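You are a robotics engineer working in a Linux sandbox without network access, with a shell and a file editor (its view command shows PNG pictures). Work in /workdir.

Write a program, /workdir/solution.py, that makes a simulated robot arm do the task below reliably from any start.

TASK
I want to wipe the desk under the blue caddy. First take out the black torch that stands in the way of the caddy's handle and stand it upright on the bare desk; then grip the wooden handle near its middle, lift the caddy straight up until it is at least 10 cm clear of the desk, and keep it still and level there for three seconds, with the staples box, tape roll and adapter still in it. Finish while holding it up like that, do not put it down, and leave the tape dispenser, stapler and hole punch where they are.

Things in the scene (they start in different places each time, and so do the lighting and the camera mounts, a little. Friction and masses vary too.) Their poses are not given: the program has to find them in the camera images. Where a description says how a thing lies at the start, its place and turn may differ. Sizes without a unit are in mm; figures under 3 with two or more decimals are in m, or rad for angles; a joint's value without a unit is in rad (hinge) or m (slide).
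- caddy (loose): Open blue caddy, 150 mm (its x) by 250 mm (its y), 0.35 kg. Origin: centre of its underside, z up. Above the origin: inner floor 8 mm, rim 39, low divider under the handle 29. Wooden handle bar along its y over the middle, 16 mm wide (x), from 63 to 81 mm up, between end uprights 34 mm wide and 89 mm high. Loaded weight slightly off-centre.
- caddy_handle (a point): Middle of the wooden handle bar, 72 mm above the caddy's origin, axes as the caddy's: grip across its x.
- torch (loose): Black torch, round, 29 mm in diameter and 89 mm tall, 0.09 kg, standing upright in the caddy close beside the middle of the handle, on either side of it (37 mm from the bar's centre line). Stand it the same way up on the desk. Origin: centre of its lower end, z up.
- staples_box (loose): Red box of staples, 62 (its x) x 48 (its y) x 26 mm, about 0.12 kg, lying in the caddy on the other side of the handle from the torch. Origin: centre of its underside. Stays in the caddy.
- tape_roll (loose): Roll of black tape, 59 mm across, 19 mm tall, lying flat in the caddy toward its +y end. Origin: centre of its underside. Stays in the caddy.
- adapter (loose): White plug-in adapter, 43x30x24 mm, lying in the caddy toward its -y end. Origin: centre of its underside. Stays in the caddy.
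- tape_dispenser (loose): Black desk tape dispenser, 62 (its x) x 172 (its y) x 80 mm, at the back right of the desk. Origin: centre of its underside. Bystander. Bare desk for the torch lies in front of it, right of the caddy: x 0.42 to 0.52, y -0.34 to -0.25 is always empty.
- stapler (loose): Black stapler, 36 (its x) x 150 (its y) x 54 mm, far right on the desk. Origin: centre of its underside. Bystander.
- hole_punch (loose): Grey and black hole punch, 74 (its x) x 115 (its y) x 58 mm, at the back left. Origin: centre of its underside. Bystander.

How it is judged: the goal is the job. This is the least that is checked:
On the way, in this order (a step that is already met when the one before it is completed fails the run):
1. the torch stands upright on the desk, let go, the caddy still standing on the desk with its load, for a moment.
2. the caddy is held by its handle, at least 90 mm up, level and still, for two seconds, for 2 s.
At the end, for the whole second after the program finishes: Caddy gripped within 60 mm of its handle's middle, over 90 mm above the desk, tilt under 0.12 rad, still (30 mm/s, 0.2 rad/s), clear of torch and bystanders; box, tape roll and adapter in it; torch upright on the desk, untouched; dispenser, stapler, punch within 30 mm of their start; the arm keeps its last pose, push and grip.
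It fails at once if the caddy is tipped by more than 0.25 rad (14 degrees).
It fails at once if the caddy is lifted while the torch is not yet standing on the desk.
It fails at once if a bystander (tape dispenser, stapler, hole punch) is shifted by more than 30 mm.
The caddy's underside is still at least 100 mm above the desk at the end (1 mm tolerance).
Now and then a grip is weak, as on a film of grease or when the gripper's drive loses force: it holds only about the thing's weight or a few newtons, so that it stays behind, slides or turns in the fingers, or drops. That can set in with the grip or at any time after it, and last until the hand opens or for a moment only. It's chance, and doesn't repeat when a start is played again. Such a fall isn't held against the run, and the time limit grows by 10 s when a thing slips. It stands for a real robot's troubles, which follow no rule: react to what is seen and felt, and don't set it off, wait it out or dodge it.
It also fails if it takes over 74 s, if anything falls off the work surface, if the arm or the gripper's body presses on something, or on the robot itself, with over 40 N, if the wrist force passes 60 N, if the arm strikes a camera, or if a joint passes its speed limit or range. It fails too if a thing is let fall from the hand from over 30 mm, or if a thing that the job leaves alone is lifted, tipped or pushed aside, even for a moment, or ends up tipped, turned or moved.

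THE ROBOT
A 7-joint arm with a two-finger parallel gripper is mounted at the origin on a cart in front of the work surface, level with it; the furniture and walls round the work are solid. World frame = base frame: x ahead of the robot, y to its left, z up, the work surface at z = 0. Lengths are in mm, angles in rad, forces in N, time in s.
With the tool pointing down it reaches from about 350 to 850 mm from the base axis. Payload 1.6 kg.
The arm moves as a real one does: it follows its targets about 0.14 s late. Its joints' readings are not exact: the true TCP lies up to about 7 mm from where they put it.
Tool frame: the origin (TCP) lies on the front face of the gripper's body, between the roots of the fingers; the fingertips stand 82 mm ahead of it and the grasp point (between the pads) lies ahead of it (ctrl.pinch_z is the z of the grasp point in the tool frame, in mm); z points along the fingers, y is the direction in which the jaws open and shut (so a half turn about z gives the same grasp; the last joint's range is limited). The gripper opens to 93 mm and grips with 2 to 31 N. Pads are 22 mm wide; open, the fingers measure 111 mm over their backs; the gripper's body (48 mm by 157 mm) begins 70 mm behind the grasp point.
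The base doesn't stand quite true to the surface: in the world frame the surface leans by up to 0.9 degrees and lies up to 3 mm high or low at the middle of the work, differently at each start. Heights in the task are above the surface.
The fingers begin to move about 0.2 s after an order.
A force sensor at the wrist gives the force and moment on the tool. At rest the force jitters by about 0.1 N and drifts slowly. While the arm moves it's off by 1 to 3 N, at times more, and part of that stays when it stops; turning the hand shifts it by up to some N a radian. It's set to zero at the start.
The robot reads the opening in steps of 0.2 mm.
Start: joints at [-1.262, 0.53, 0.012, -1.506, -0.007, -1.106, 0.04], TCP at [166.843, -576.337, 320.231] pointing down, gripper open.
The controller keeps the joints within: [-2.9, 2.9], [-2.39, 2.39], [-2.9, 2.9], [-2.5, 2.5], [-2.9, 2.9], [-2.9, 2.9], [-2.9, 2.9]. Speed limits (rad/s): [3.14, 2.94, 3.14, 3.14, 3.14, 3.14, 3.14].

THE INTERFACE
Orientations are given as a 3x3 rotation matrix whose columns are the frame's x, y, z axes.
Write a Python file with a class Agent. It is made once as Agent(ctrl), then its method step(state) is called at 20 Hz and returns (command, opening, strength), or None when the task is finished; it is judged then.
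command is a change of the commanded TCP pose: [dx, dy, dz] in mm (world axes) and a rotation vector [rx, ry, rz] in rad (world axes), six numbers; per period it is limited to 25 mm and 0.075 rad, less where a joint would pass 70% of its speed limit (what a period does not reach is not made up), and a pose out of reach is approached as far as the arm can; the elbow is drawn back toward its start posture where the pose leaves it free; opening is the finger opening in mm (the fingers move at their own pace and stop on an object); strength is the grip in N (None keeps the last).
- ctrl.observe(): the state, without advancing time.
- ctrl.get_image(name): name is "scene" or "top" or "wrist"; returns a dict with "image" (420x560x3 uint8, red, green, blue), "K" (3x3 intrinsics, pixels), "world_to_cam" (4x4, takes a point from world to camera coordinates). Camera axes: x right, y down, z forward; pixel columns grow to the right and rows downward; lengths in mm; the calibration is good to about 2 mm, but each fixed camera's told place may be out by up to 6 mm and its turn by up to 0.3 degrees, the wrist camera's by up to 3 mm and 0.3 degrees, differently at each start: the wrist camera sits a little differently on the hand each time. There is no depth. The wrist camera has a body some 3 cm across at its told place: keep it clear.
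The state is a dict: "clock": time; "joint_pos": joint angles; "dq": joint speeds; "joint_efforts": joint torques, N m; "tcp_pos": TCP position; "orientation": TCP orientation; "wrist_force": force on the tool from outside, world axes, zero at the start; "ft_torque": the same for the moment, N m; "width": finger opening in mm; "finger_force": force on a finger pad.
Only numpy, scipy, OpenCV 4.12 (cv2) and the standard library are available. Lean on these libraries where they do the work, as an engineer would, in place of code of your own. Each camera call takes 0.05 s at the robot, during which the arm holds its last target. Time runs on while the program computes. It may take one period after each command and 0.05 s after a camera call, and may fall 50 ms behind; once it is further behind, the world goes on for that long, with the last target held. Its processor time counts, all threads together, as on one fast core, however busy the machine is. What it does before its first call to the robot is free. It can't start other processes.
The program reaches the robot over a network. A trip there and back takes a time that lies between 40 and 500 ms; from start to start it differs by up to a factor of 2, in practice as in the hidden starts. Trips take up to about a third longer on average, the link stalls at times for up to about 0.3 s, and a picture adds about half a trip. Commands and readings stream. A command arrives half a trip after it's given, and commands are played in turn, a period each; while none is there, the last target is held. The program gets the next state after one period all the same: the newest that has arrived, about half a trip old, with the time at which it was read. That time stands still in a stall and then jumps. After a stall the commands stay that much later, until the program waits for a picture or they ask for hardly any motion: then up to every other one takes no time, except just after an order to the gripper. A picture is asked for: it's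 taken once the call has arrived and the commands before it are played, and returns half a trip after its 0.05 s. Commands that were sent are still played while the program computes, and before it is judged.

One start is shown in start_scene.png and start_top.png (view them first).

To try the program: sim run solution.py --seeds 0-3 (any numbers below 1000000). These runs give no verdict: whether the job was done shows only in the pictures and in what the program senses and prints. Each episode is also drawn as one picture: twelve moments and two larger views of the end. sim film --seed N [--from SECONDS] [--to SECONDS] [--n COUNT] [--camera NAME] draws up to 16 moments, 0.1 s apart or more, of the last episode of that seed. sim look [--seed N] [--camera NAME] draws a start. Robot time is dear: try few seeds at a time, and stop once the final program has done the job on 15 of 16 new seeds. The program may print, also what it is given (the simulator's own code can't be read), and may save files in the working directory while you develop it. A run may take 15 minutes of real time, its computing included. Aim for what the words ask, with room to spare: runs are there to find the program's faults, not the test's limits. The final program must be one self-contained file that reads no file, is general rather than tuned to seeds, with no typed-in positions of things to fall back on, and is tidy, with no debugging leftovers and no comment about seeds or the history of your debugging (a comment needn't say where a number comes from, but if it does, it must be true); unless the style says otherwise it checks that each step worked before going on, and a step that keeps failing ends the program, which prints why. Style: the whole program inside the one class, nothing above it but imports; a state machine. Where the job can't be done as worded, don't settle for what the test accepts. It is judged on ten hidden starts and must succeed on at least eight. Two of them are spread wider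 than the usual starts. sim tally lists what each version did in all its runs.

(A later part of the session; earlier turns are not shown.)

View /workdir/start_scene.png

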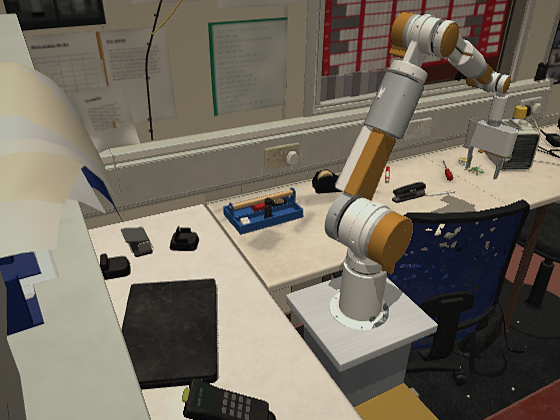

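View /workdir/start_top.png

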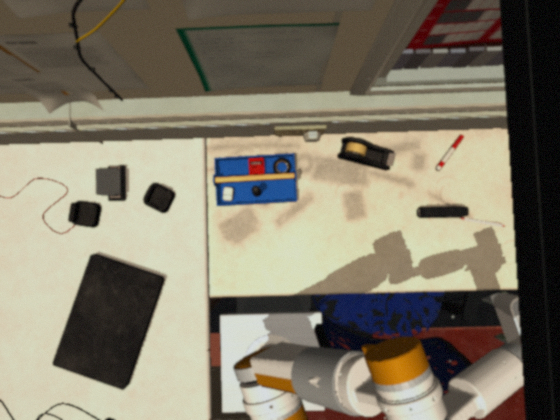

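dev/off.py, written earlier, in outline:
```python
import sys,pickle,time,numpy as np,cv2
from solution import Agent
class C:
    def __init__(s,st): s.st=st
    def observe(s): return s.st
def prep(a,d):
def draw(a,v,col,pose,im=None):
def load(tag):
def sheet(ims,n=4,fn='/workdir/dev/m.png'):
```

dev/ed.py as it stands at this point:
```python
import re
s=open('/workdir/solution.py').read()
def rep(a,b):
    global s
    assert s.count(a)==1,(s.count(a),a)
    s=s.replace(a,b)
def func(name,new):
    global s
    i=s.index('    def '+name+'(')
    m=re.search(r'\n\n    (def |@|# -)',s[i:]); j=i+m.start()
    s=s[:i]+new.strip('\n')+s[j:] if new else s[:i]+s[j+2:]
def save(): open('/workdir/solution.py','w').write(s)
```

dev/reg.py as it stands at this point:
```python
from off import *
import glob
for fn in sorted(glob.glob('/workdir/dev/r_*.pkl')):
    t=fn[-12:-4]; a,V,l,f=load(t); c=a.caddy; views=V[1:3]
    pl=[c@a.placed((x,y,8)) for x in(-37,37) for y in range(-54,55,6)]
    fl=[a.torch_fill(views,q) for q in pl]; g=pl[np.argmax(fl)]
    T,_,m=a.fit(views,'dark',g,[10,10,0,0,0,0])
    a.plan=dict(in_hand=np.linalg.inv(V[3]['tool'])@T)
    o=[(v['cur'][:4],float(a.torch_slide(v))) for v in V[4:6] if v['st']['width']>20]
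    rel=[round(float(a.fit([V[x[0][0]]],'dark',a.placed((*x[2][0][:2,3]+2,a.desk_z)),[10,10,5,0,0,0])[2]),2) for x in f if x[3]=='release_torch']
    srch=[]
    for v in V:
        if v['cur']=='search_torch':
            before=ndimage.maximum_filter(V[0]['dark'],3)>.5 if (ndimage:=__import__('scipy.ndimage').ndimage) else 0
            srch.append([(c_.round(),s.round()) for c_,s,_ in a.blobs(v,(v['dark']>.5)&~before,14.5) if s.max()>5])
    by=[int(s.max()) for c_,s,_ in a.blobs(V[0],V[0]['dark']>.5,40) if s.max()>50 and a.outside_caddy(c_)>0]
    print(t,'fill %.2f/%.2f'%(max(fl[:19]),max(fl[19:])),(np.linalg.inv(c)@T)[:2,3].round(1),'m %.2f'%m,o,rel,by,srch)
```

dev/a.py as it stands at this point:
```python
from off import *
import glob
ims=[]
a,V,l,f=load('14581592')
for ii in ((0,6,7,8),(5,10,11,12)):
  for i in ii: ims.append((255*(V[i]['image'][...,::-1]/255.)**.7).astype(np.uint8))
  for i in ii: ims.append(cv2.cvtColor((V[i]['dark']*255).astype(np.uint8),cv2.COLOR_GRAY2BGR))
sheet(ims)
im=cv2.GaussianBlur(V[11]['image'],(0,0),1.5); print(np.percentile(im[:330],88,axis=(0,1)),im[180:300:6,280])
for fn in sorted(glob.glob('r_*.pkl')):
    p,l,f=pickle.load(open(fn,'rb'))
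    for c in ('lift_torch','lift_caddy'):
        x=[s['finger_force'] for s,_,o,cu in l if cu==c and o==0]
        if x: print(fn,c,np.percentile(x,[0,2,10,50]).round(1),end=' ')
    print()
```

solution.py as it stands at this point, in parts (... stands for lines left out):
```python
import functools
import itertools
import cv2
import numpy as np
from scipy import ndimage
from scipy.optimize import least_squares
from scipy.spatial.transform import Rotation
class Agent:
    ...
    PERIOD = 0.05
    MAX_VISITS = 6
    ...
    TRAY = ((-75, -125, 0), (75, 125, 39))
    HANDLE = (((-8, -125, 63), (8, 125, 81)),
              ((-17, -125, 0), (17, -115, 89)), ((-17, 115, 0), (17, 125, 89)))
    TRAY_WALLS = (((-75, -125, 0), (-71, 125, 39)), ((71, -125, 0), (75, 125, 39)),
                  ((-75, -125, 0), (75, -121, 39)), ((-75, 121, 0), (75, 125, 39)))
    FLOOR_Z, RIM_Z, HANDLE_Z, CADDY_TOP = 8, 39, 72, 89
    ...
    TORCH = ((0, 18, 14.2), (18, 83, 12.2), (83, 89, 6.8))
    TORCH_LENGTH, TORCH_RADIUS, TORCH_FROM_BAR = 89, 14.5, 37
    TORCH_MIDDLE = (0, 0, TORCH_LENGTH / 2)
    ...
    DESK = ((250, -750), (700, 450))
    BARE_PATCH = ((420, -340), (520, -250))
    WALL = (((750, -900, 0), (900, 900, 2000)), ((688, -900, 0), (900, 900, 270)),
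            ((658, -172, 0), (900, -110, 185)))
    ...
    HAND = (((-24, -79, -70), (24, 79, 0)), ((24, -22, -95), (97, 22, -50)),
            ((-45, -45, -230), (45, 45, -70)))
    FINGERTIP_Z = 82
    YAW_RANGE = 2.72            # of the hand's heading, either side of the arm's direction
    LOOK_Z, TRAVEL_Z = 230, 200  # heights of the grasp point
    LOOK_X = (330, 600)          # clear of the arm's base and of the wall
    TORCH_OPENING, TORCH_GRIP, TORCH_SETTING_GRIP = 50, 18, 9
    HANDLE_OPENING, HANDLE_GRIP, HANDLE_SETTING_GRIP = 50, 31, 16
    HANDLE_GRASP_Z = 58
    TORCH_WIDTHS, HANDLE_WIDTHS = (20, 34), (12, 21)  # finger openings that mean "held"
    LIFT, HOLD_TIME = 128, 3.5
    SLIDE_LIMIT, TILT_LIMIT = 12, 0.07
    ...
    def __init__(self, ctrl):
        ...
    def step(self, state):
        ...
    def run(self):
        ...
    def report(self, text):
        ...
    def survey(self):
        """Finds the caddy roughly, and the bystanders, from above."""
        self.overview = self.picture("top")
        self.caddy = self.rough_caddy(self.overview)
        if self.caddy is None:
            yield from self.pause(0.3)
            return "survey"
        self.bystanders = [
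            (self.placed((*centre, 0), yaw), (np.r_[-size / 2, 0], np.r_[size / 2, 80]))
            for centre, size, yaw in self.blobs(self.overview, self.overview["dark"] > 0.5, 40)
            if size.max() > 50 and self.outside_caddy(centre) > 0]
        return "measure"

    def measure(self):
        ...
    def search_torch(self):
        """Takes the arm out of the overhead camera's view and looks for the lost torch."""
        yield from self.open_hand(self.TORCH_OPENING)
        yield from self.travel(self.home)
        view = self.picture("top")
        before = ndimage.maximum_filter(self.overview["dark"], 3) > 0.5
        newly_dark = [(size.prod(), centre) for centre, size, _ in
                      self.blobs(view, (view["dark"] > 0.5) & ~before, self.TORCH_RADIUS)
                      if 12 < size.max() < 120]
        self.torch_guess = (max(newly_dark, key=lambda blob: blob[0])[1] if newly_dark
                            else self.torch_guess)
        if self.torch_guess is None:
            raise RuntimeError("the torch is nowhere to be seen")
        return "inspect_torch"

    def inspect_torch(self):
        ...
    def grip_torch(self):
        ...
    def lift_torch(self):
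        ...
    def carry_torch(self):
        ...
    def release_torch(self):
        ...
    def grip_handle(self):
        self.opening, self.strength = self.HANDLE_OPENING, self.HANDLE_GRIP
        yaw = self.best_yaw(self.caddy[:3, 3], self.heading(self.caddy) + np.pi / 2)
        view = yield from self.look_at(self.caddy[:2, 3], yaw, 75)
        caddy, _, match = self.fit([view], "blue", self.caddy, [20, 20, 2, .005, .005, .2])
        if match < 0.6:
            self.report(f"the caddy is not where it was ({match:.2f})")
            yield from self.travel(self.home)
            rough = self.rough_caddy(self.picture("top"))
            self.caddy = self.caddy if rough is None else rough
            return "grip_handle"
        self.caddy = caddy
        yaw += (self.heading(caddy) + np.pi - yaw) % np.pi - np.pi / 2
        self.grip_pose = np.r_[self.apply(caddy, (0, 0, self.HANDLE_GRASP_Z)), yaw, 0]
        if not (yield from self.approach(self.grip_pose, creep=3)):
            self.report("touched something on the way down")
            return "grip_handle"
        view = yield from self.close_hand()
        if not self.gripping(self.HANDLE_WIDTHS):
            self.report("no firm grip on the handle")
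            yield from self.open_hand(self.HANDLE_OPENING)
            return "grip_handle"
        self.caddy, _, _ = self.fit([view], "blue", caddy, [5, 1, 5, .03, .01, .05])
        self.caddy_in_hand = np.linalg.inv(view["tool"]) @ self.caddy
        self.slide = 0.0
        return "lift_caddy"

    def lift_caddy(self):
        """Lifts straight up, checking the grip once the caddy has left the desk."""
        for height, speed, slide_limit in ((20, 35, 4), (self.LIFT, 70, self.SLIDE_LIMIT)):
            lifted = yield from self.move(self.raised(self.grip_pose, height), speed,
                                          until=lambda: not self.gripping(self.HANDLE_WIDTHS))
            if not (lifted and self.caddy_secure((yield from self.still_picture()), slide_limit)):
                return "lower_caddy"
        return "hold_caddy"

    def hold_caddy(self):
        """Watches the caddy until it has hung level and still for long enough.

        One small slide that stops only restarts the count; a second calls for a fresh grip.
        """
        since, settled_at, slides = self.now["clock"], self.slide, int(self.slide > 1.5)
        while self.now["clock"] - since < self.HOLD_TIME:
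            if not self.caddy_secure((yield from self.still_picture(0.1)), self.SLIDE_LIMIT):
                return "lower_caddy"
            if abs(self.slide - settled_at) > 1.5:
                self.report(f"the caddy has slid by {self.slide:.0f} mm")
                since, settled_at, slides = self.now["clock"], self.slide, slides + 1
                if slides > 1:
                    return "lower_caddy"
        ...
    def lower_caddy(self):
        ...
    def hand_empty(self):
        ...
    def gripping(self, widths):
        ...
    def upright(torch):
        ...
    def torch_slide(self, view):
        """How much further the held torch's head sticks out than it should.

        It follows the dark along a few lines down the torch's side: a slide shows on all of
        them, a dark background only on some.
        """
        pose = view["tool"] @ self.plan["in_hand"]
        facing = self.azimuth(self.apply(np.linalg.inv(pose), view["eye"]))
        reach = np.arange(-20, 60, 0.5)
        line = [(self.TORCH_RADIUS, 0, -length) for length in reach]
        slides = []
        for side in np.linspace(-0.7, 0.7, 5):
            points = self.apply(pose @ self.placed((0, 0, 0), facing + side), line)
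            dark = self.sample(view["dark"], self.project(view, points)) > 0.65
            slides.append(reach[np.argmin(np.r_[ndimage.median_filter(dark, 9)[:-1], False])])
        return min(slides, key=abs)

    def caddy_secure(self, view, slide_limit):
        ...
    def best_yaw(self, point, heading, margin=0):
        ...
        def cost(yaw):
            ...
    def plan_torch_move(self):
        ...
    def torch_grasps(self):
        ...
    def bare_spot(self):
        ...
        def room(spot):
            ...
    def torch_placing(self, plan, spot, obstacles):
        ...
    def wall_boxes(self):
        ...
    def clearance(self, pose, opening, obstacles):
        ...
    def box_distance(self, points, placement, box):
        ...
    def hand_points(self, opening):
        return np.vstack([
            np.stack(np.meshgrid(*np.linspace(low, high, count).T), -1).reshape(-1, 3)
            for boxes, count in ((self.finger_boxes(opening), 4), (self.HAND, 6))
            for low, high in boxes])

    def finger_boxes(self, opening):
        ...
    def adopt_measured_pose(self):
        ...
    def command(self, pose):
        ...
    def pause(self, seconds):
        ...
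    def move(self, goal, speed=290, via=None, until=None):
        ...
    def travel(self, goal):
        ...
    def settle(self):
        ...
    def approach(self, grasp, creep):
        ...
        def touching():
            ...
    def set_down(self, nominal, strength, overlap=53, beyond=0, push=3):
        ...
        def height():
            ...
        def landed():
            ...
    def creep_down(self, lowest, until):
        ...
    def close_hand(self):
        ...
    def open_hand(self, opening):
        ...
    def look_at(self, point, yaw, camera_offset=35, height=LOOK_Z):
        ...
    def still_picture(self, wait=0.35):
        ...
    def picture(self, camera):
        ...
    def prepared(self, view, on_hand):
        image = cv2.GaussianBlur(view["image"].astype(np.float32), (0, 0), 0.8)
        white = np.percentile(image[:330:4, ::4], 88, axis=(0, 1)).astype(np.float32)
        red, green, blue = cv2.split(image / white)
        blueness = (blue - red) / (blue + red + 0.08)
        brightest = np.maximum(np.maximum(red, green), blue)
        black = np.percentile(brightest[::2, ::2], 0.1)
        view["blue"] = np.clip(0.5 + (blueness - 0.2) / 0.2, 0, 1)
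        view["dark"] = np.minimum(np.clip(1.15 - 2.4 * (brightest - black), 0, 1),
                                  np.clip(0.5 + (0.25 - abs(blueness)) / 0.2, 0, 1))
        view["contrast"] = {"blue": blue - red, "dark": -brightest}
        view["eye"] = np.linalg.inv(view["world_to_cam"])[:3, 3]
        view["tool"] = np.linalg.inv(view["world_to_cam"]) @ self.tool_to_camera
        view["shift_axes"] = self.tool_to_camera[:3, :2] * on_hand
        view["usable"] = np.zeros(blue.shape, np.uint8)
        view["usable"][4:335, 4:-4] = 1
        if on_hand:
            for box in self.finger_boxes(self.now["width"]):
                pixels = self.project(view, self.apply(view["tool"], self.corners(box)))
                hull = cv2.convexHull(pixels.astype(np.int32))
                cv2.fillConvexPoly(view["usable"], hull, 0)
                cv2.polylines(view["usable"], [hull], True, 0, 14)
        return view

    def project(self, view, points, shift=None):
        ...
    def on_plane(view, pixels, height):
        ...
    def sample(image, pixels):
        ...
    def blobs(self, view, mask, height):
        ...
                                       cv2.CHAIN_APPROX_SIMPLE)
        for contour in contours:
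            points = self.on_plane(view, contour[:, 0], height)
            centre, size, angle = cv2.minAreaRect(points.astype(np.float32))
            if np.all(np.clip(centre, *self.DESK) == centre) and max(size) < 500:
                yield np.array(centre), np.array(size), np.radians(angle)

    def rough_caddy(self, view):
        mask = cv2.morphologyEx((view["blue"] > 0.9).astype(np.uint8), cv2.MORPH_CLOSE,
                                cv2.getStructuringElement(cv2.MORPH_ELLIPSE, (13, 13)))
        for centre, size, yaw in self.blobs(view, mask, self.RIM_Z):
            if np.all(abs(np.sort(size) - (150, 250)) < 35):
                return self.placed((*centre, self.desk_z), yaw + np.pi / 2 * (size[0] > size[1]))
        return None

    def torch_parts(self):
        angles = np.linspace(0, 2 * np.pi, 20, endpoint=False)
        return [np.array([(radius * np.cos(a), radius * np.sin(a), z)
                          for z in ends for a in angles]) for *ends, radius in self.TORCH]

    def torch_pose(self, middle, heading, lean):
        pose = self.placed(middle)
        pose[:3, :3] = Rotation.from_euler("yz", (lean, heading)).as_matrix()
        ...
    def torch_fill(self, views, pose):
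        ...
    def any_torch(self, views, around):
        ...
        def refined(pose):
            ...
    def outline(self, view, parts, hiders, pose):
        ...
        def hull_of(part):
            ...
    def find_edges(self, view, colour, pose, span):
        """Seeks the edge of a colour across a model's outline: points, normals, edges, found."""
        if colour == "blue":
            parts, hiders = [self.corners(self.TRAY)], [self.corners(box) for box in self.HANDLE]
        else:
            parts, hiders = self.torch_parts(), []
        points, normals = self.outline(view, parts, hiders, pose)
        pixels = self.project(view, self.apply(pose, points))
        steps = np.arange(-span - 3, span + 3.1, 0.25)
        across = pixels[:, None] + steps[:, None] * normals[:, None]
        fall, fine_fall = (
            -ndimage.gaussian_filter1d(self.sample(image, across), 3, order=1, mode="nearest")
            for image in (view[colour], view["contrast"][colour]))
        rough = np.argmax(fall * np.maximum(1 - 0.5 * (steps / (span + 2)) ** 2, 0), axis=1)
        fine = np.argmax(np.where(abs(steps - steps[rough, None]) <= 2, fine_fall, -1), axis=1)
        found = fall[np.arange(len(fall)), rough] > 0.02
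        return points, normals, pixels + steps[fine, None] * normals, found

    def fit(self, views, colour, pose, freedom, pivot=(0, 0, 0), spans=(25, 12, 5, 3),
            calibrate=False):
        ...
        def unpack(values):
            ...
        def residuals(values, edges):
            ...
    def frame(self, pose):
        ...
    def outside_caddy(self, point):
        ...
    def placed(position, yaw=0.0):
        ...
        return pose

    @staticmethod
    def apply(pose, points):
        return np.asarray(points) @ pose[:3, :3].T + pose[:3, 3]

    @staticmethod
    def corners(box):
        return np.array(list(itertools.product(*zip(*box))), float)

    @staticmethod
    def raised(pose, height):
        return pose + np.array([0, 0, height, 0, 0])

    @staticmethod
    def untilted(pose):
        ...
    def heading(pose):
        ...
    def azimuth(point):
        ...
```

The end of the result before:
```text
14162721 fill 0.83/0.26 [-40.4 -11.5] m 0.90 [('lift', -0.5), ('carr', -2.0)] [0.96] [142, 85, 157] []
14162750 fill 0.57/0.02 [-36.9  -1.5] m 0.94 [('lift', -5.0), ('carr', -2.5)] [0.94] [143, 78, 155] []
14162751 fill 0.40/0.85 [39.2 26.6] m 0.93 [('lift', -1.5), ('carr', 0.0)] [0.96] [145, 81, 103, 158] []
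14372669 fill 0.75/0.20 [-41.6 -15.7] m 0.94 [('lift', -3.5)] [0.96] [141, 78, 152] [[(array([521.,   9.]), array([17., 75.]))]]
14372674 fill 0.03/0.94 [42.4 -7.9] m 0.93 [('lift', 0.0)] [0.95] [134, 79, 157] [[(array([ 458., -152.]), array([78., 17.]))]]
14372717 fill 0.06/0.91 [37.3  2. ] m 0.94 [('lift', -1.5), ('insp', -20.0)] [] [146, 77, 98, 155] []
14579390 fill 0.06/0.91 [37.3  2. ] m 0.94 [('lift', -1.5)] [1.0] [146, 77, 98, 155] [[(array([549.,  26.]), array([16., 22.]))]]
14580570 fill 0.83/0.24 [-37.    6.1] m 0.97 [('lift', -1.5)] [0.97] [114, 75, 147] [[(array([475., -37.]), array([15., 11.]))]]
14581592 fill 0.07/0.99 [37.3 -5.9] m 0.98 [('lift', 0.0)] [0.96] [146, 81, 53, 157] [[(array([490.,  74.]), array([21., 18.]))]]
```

```bash
cd /workdir/dev; cat > a.py <<'E'
from off import *
ims=[]
for t,ii in (('14162750',(1,2,4,6)),('14580570',(0,1,4,6))):
  a,V,l,f=load(t)
  for i in ii: ims.append(V[i]['image'][...,::-1])
  for i in ii: ims.append(cv2.cvtColor((V[i]['dark']*255).astype(np.uint8),cv2.COLOR_GRAY2BGR))
sheet(ims)
E
python3 a.py
```

View /workdir/dev/m.png

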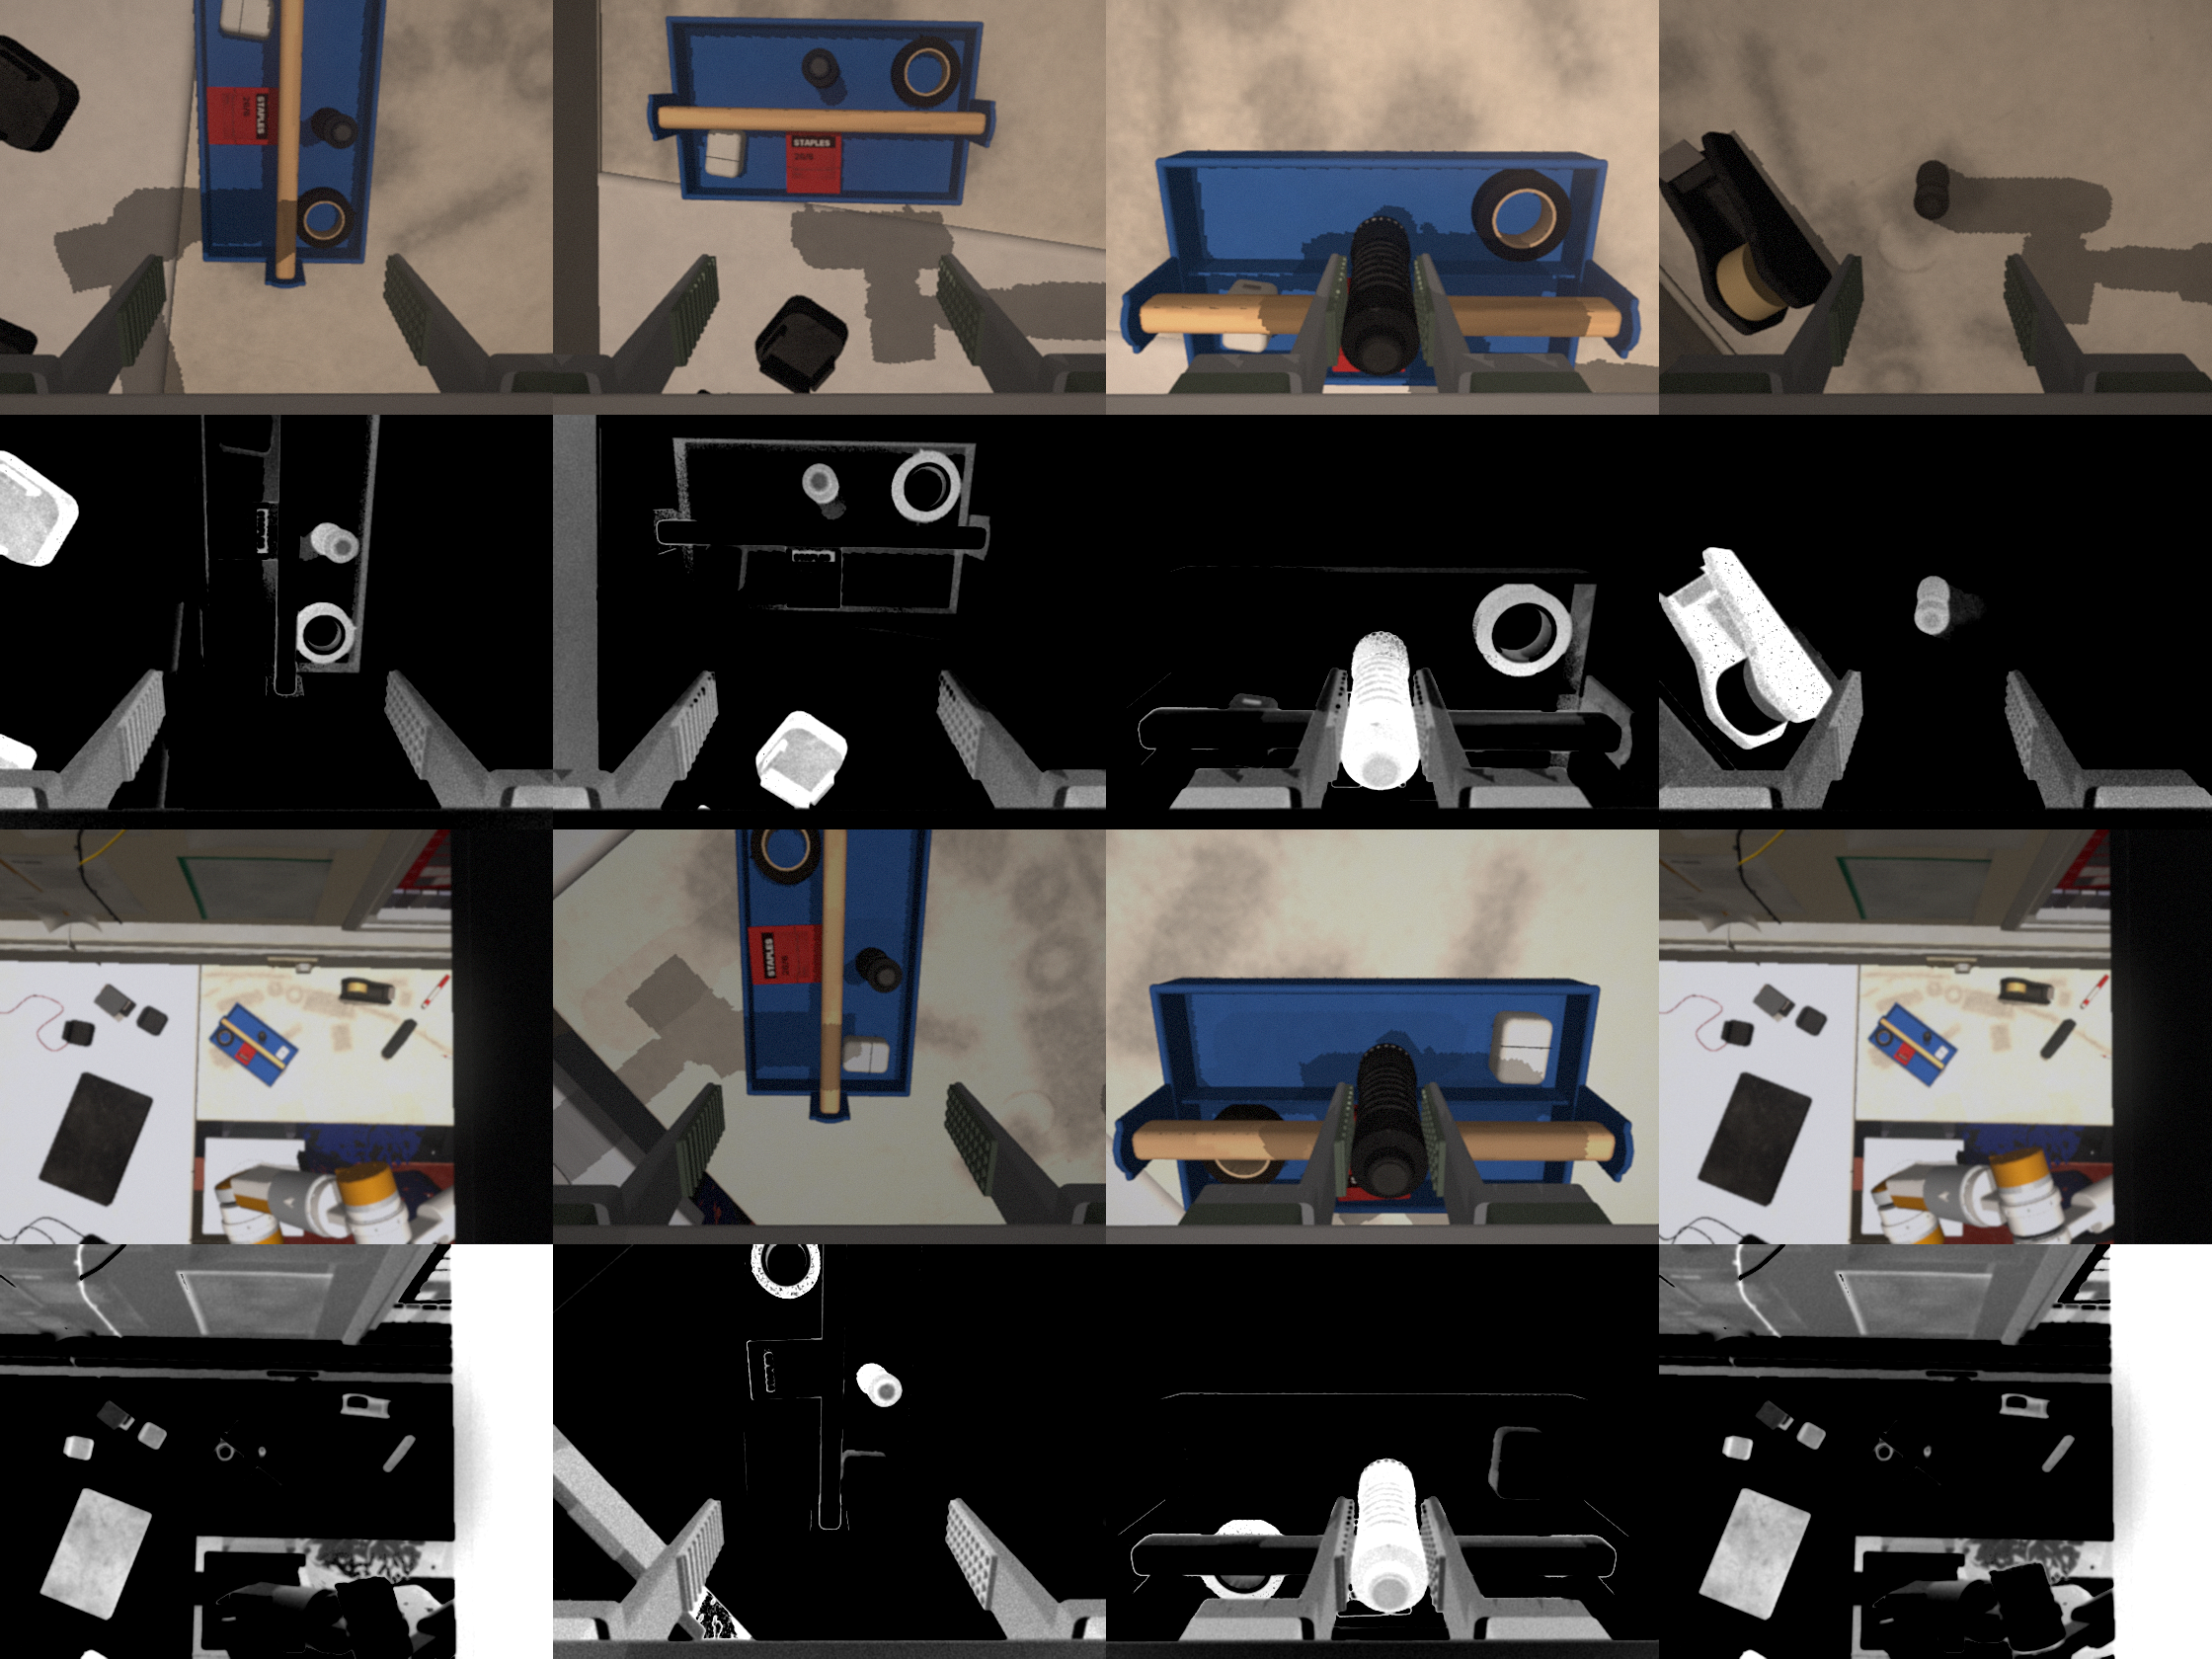

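```bash
cd /workdir/dev; python3 - <<'E'
from ed import *
rep('''            dark = self.sample(view["dark"], self.project(view, points)) > 0.65
            slides.append(reach[np.argmin(np.r_[ndimage.median_filter(dark, 9)[:-1], False])])
''','''            dark = ndimage.median_filter(self.sample(view["dark"], self.project(view, points)), 9)
            slides.append(reach[np.argmin(np.r_[dark[:-1] > max(0.62 * dark[0], 0.35), False])])
''')
rep('self.overview["dark"] > 0.5, 40)','self.overview["dark"] > 0.3, 40)')
rep('self.overview["dark"], 3) > 0.5','self.overview["dark"], 3) > 0.2')
rep('(view["dark"] > 0.5) & ~before','(view["dark"] > 0.35) & ~before')
rep('if 12 < size.max() < 120]','if 8 < size.max() < 120]')
func('rough_caddy','''
    def rough_caddy(self, view):
        """The pose of the caddy-sized blue blob on the desk, or None."""
        for level in (0.9, 0.5, 0.1):
            mask = cv2.morphologyEx((view["blue"] > level).astype(np.uint8), cv2.MORPH_CLOSE,
                                    cv2.getStructuringElement(cv2.MORPH_ELLIPSE, (13, 13)))
            for centre, size, yaw in self.blobs(view, mask, self.RIM_Z):
                if np.all(abs(np.sort(size) - (150, 250)) < 35):
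                    return self.placed((*centre, self.desk_z), yaw + np.pi / 2 * (size[0] > size[1]))
        return None
''')
save()
E
sed -i "s/,3)>.5 if/,3)>.2 if/; s/(v\['dark'\]>.5)&/(v['dark']>.35)\&/; s/V\[0\]\['dark'\]>.5/V[0]['dark']>.3/" reg.py; python3 reg.py
cd ..; for s in $(seq 100 139); do sim look --seed $s --camera top; done | awk '{print $2}' > dev/looks.txt; cd dev; cat > a.py <<'E'
from off import *
a,V,l,f=load('14162751'); ims=[]
for fn in open('looks.txt').read().split():
    im=cv2.imread(fn); v=a.prepared(dict(V[0],image=im[...,::-1]),False); c=a.rough_caddy(v)
    if c is None: print(fn,None)
    else:
        k=a.apply(c,a.corners(a.TRAY)); print(c[:2,3].round(),round(a.heading(c),2),'maxx %.0f'%k[:,0].max(),'wall %.0f'%min(a.box_distance(a.apply(c,[(x,y,20) for x in np.linspace(-75,75,9) for y in np.linspace(-125,125,13)]),*w) for w in a.wall_boxes()),[s.round() for _,s,_ in a.blobs(v,cv2.morphologyEx((v['blue']>.9).astype(np.uint8),cv2.MORPH_CLOSE,np.ones((9,9))),39) if s.max()>100])
    ims.append(im[110:310,130:480])
sheet(ims,6)
E
python3 a.py
```

View /workdir/dev/m.png

```text
14162721 fill 0.83/0.26 [-40.4 -11.5] m 0.90 [('lift', -0.5), ('carr', -2.0)] [0.96] [150, 90, 107, 161] []
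14162750 fill 0.57/0.02 [-36.9  -1.5] m 0.94 [('lift', -1.0), ('carr', -0.5)] [0.94] [145, 81, 161] []
14162751 fill 0.40/0.85 [39.2 26.6] m 0.93 [('lift', -0.5), ('carr', 0.5)] [0.96] [148, 83, 160] []
14372669 fill 0.75/0.20 [-41.6 -15.7] m 0.94 [('lift', -3.5)] [0.96] [144, 81, 158] [[(array([521.,   9.]), array([17., 75.]))]]
14372674 fill 0.03/0.94 [42.4 -7.9] m 0.93 [('lift', 0.0)] [0.95] [138, 82, 103, 160] [[(array([ 460., -153.]), array([79., 20.]))]]
14372717 fill 0.06/0.91 [37.3  2. ] m 0.94 [('lift', -1.5), ('insp', -20.0)] [] [148, 80, 101, 157] []
14579390 fill 0.06/0.91 [37.3  2. ] m 0.94 [('lift', -1.0)] [1.0] [148, 80, 101, 157] [[(array([549.,  26.]), array([16., 28.]))]]
14580570 fill 0.83/0.24 [-37.    6.1] m 0.97 [('lift', -1.5)] [0.97] [141, 79, 155] [[(array([481., -41.]), array([29., 13.]))]]
14581592 fill 0.07/0.99 [37.3 -5.9] m 0.98 [('lift', 0.0)] [0.96] [84, 149, 110, 159] [[(array([489.,  74.]), array([22., 18.]))]]
[540. 111.] 1.08 maxx 686 wall 2 [array([ 44., 230.])]
[526. -47.] 2.96 maxx 622 wall 66 [array([241., 143.])]
[545. -17.] 0.08 maxx 629 wall 29 [array([145., 242.])]
[529. -25.] 2.37 maxx 670 wall 18 [array([242., 142.])]
[517. 114.] 2.75 maxx 634 wall 54 [array([245., 148.])]
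[552.  76.] 0.9 maxx 697 wall -9 [array([146., 242.])]
[471.  70.] 2.44 maxx 609 wall 79 [array([248., 147.])]
[509.  38.] 2.36 maxx 651 wall 37 [array([242., 143.])]
[491. 102.] 0.35 maxx 604 wall 84 [array([148., 246.])]
[526.  87.] 2.52 maxx 660 wall 28 [array([247., 146.])]
[457.  23.] 2.45 maxx 595 wall 93 [array([245., 146.])]
[554. -77.] 0.39 maxx 670 wall -8 [array([149., 255.])]
[523. 114.] 0.93 maxx 668 wall 20 [array([149., 246.])]
[518. -65.] 1.85 maxx 659 wall 8 [array([239., 141.])]
[509.  46.] 3.1 maxx 589 wall 84 [array([243., 144.])]
[508. -49.] 1.83 maxx 648 wall 24 [array([242., 143.])]
[522. 157.] 1.56 maxx 648 wall 40 [array([143., 241.])]
[493. -21.] 0.0 maxx 568 wall 90 [array([143., 242.])]
[530.  48.] 2.05 maxx 675 wall 13 [array([239., 144.])]
[546. 149.] 0.36 maxx 660 wall 28 [array([148., 243.])]
[518. -94.] 2.31 maxx 661 wall 27 [array([242., 145.])]
[480.  -9.] 0.15 maxx 573 wall 85 [array([141., 239.])]
[577.  -7.] 3.06 maxx 662 wall 14 [array([242., 144.])]
[ 532. -101.] 1.18 maxx 676 wall -3 [array([145., 244.])]
[435.  98.] 2.62 maxx 563 wall 125 [array([244., 144.])]
[537.   1.] 0.25 maxx 641 wall 19 [array([141., 238.])]
[552.  -2.] 2.0 maxx 697 wall -9 [array([246., 147.])]
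[521. -56.] 1.66 maxx 652 wall 6 [array([243., 145.])]
[566.  41.] 2.52 maxx 699 wall -11 [array([250., 146.])]
[514.  35.] 1.7 maxx 648 wall 40 [array([247., 148.])]
[542.   5.] 0.75 maxx 682 wall 6 [array([146., 244.])]
[549.  19.] 0.98 maxx 695 wall -7 [array([144., 242.])]
[563.  32.] 0.7 maxx 701 wall -13 [array([147., 244.])]
[573.  38.] 3.09 maxx 654 wall 25 [array([241., 142.])]
[580.  46.] 3.02 maxx 670 wall 18 [array([242., 147.])]
[571.  14.] 0.32 maxx 682 wall 6 [array([142., 240.])]
[563.  40.] 0.35 maxx 676 wall 12 [array([142., 240.])]
[499. 116.] 2.21 maxx 645 wall 43 [array([245., 148.])]
[520.  20.] 0.68 maxx 657 wall 31 [array([140., 238.])]
[505.  79.] 1.71 maxx 639 wall 49 [array([240., 142.])]
```

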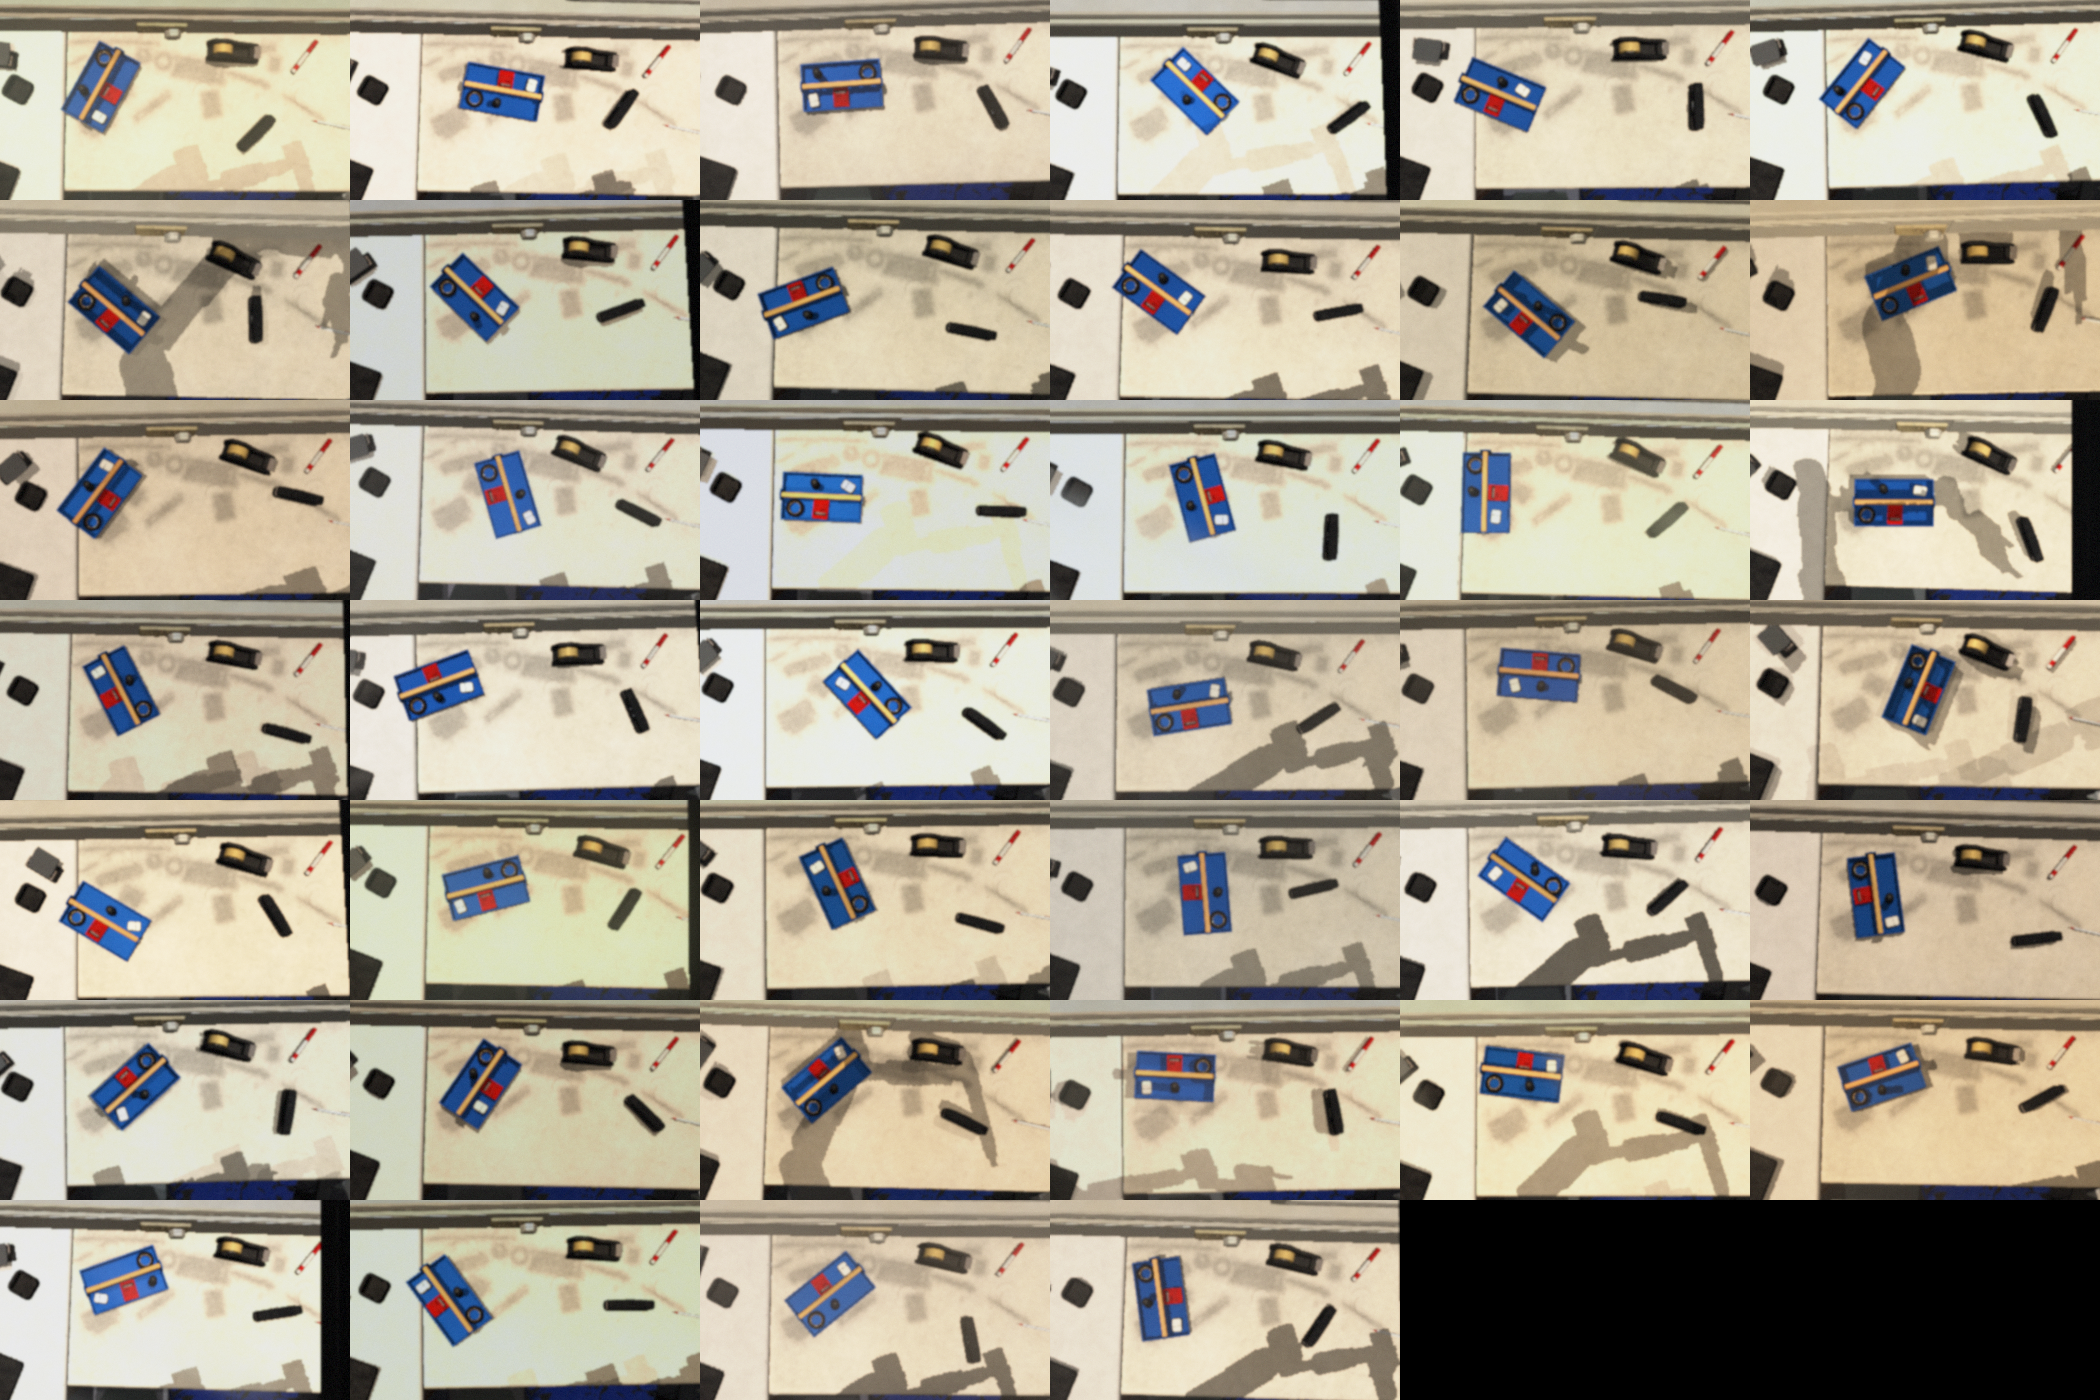

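```bash
cd /workdir/dev; python3 - <<'E'
from ed import *
func('lift_caddy','''
    def lift_caddy(self):
        """Lifts the caddy just off the desk, checks the grip, then lifts it all the way.

        It goes straight up, but for the few millimetres it may need to miss the wall.
        """
        rim = self.apply(self.caddy, self.box_points(self.TRAY, 12))
        room = min(self.box_distance(rim, *wall) for wall in self.wall_boxes())
        for height, speed, slide_limit in ((20, 35, 4), (self.LIFT, 70, self.SLIDE_LIMIT)):
            lifted = yield from self.move(self.raised(self.grip_pose, height), speed,
                                          until=lambda: not self.gripping(self.HANDLE_WIDTHS))
            if not (lifted and self.caddy_secure((yield from self.still_picture()), slide_limit)):
                return "lower_caddy"
            if height < self.LIFT and room < 8:
                self.grip_pose[0] -= 8 - room
                yield from self.move(self.raised(self.grip_pose, height), speed)
        return "hold_caddy"
''')
rep('''        return np.vstack([
            np.stack(np.meshgrid(*np.linspace(low, high, count).T), -1).reshape(-1, 3)
            for boxes, count in ((self.finger_boxes(opening), 4), (self.HAND, 6))
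            for low, high in boxes])
''','''        return np.vstack([self.box_points(box, 4) for box in self.finger_boxes(opening)]
                         + [self.box_points(box, 6) for box in self.HAND])
''')
rep('''    def corners(box):
        return np.array(list(itertools.product(*zip(*box))), float)
''','''    def box_points(box, count=2):
        """A grid of points through a box: by default its corners."""
        return np.array(list(itertools.product(*np.linspace(*box, count).T)))
''')
import ed
ed.s=ed.s.replace('self.corners(','self.box_points(')
save()
E
cat > a.py <<'E'
from off import *
a,V,l,f=load('14162751'); a.picture=lambda n:V[0]; list(a.survey()); a.desk_z=0
rng=np.random.default_rng(0); n=0;bad=0;T=[];rooms=[]
while n<400:
    c=a.placed((rng.uniform(410,615),rng.uniform(-130,220),0),rng.uniform(-3.14,3.14))
    k=a.apply(c,a.box_points(a.TRAY))
    if k[:,0].max()>692: continue
    n+=1;a.caddy=c;a.torch=c@a.placed((rng.uniform(35,43),rng.uniform(-35,35),8));a.torch_guess=a.torch[:2,3]
    a.pose=np.array([0,0,0,-1.29,0.]);a.pose[3]=a.best_yaw(c[:3,3],a.heading(c),60)
    t=time.time()
    try: p=a.plan_torch_move()
    except RuntimeError: bad+=1;print('none',c[:2,3],a.heading(c),a.torch_guess);continue
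    T.append(time.time()-t);g=p['grasp']
    rw=a.clearance(g,p['opening'],a.wall_boxes());rc=a.clearance(g,p['opening'],[(c,b) for b in a.HANDLE+a.TRAY_WALLS])
    a.pose=p['place'];y=a.best_yaw(c[:3,3],a.heading(c)+np.pi/2);rh=a.clearance(np.r_[c[:2,3],58,y,0],50,a.wall_boxes())
    if min(rw,rc,rh)<9: print(c[:2,3].round(),round(a.heading(c),2),g,p['opening'],'wall %.0f caddy %.0f handle-wall %.0f'%(rw,rc,rh),round(T[-1],1))
print(bad,np.percentile(T,[50,90,100]))
bad=0;T=[];st=0
for inc in (0,1):
  bad=0;st=0;T=[]
  for i in range(80):
    c=a.placed((rng.uniform(450,540),rng.uniform(-50,150),0),rng.uniform(-3.14,3.14));a.caddy=c
    if inc: m=a.apply(c,(rng.uniform(25,52),rng.uniform(-60,60),22.5));h=a.heading(c)+rng.choice([-1,1])*np.pi/2+rng.uniform(-.2,.2)
    else:
        while True:
            m=np.array([rng.uniform(330,620),rng.uniform(-320,50),14.5]);h=rng.uniform(-3.14,3.14)
            if a.outside_caddy(m[:2])>40 and min(a.box_distance(m[None],*b) for b in a.bystanders)>40: break
    a.torch=a.torch_pose(m,h,np.pi/2);a.torch_guess=m[:2];a.pose=np.array([0,0,0,-1.7,0.]);t=time.time()
    try: st+=a.plan_torch_move()['stands']
    except RuntimeError: bad+=1
    T.append(time.time()-t)
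  print('lying',inc,'none',bad,'direct',st,max(T))
E
python3 a.py
```

```text
none [ 607.297 -104.707] -0.00017066742387594755 [ 648.246 -127.308]
[611. 211.] 0.02 [653.187 240.497  56.003   2.99   -0.2  ] 50 wall 12 caddy 9 handle-wall -2 0.8
[587.  68.] -0.1 [626.998  34.162  55.851   2.695  -0.1  ] 50 wall 12 caddy 6 handle-wall 20 0.8
none [603.454 -60.246] 0.0764505712209762 [640.343 -81.053]
[561. 148.] 0.56 [608.48  143.939  56.003   0.643   0.2  ] 50 wall 9 caddy 8 handle-wall 47 0.8
[ 592. -104.] -3.08 [555.577 -98.832  55.851   0.061   0.1  ] 50 wall 17 caddy 16 handle-wall -13 0.1
[583.  72.] 0.1 [618.895 103.088  55.8     2.806   0.   ] 42 wall 12 caddy 3 handle-wall 24 0.8
[588. -17.] -0.1 [624.516 -16.186  55.8     2.689   0.   ] 42 wall 3 caddy 2 handle-wall 19 0.8
[552. -98.] -0.06 [596.365 -98.591  56.003  -0.146   0.2  ] 50 wall 8 caddy 13 handle-wall 28 0.7
[ 594. -100.] 2.95 [561.12  -81.728  55.851  -0.196   0.1  ] 50 wall 17 caddy 15 handle-wall -10 0.1
none [610.32  -91.241] -0.049747447146033075 [645.192 -99.578]
none [611.628 -45.116] -0.04032568376943502 [650.189 -48.762]
[577.  -3.] -0.31 [611.655 -17.271  55.8     2.656   0.   ] 50 wall 16 caddy 9 handle-wall 28 0.7
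4 [0.023 0.031 0.796]
lying 0 none 6 direct 31 0.1147305965423584
lying 1 none 80 direct 0 0.13893342018127441
```

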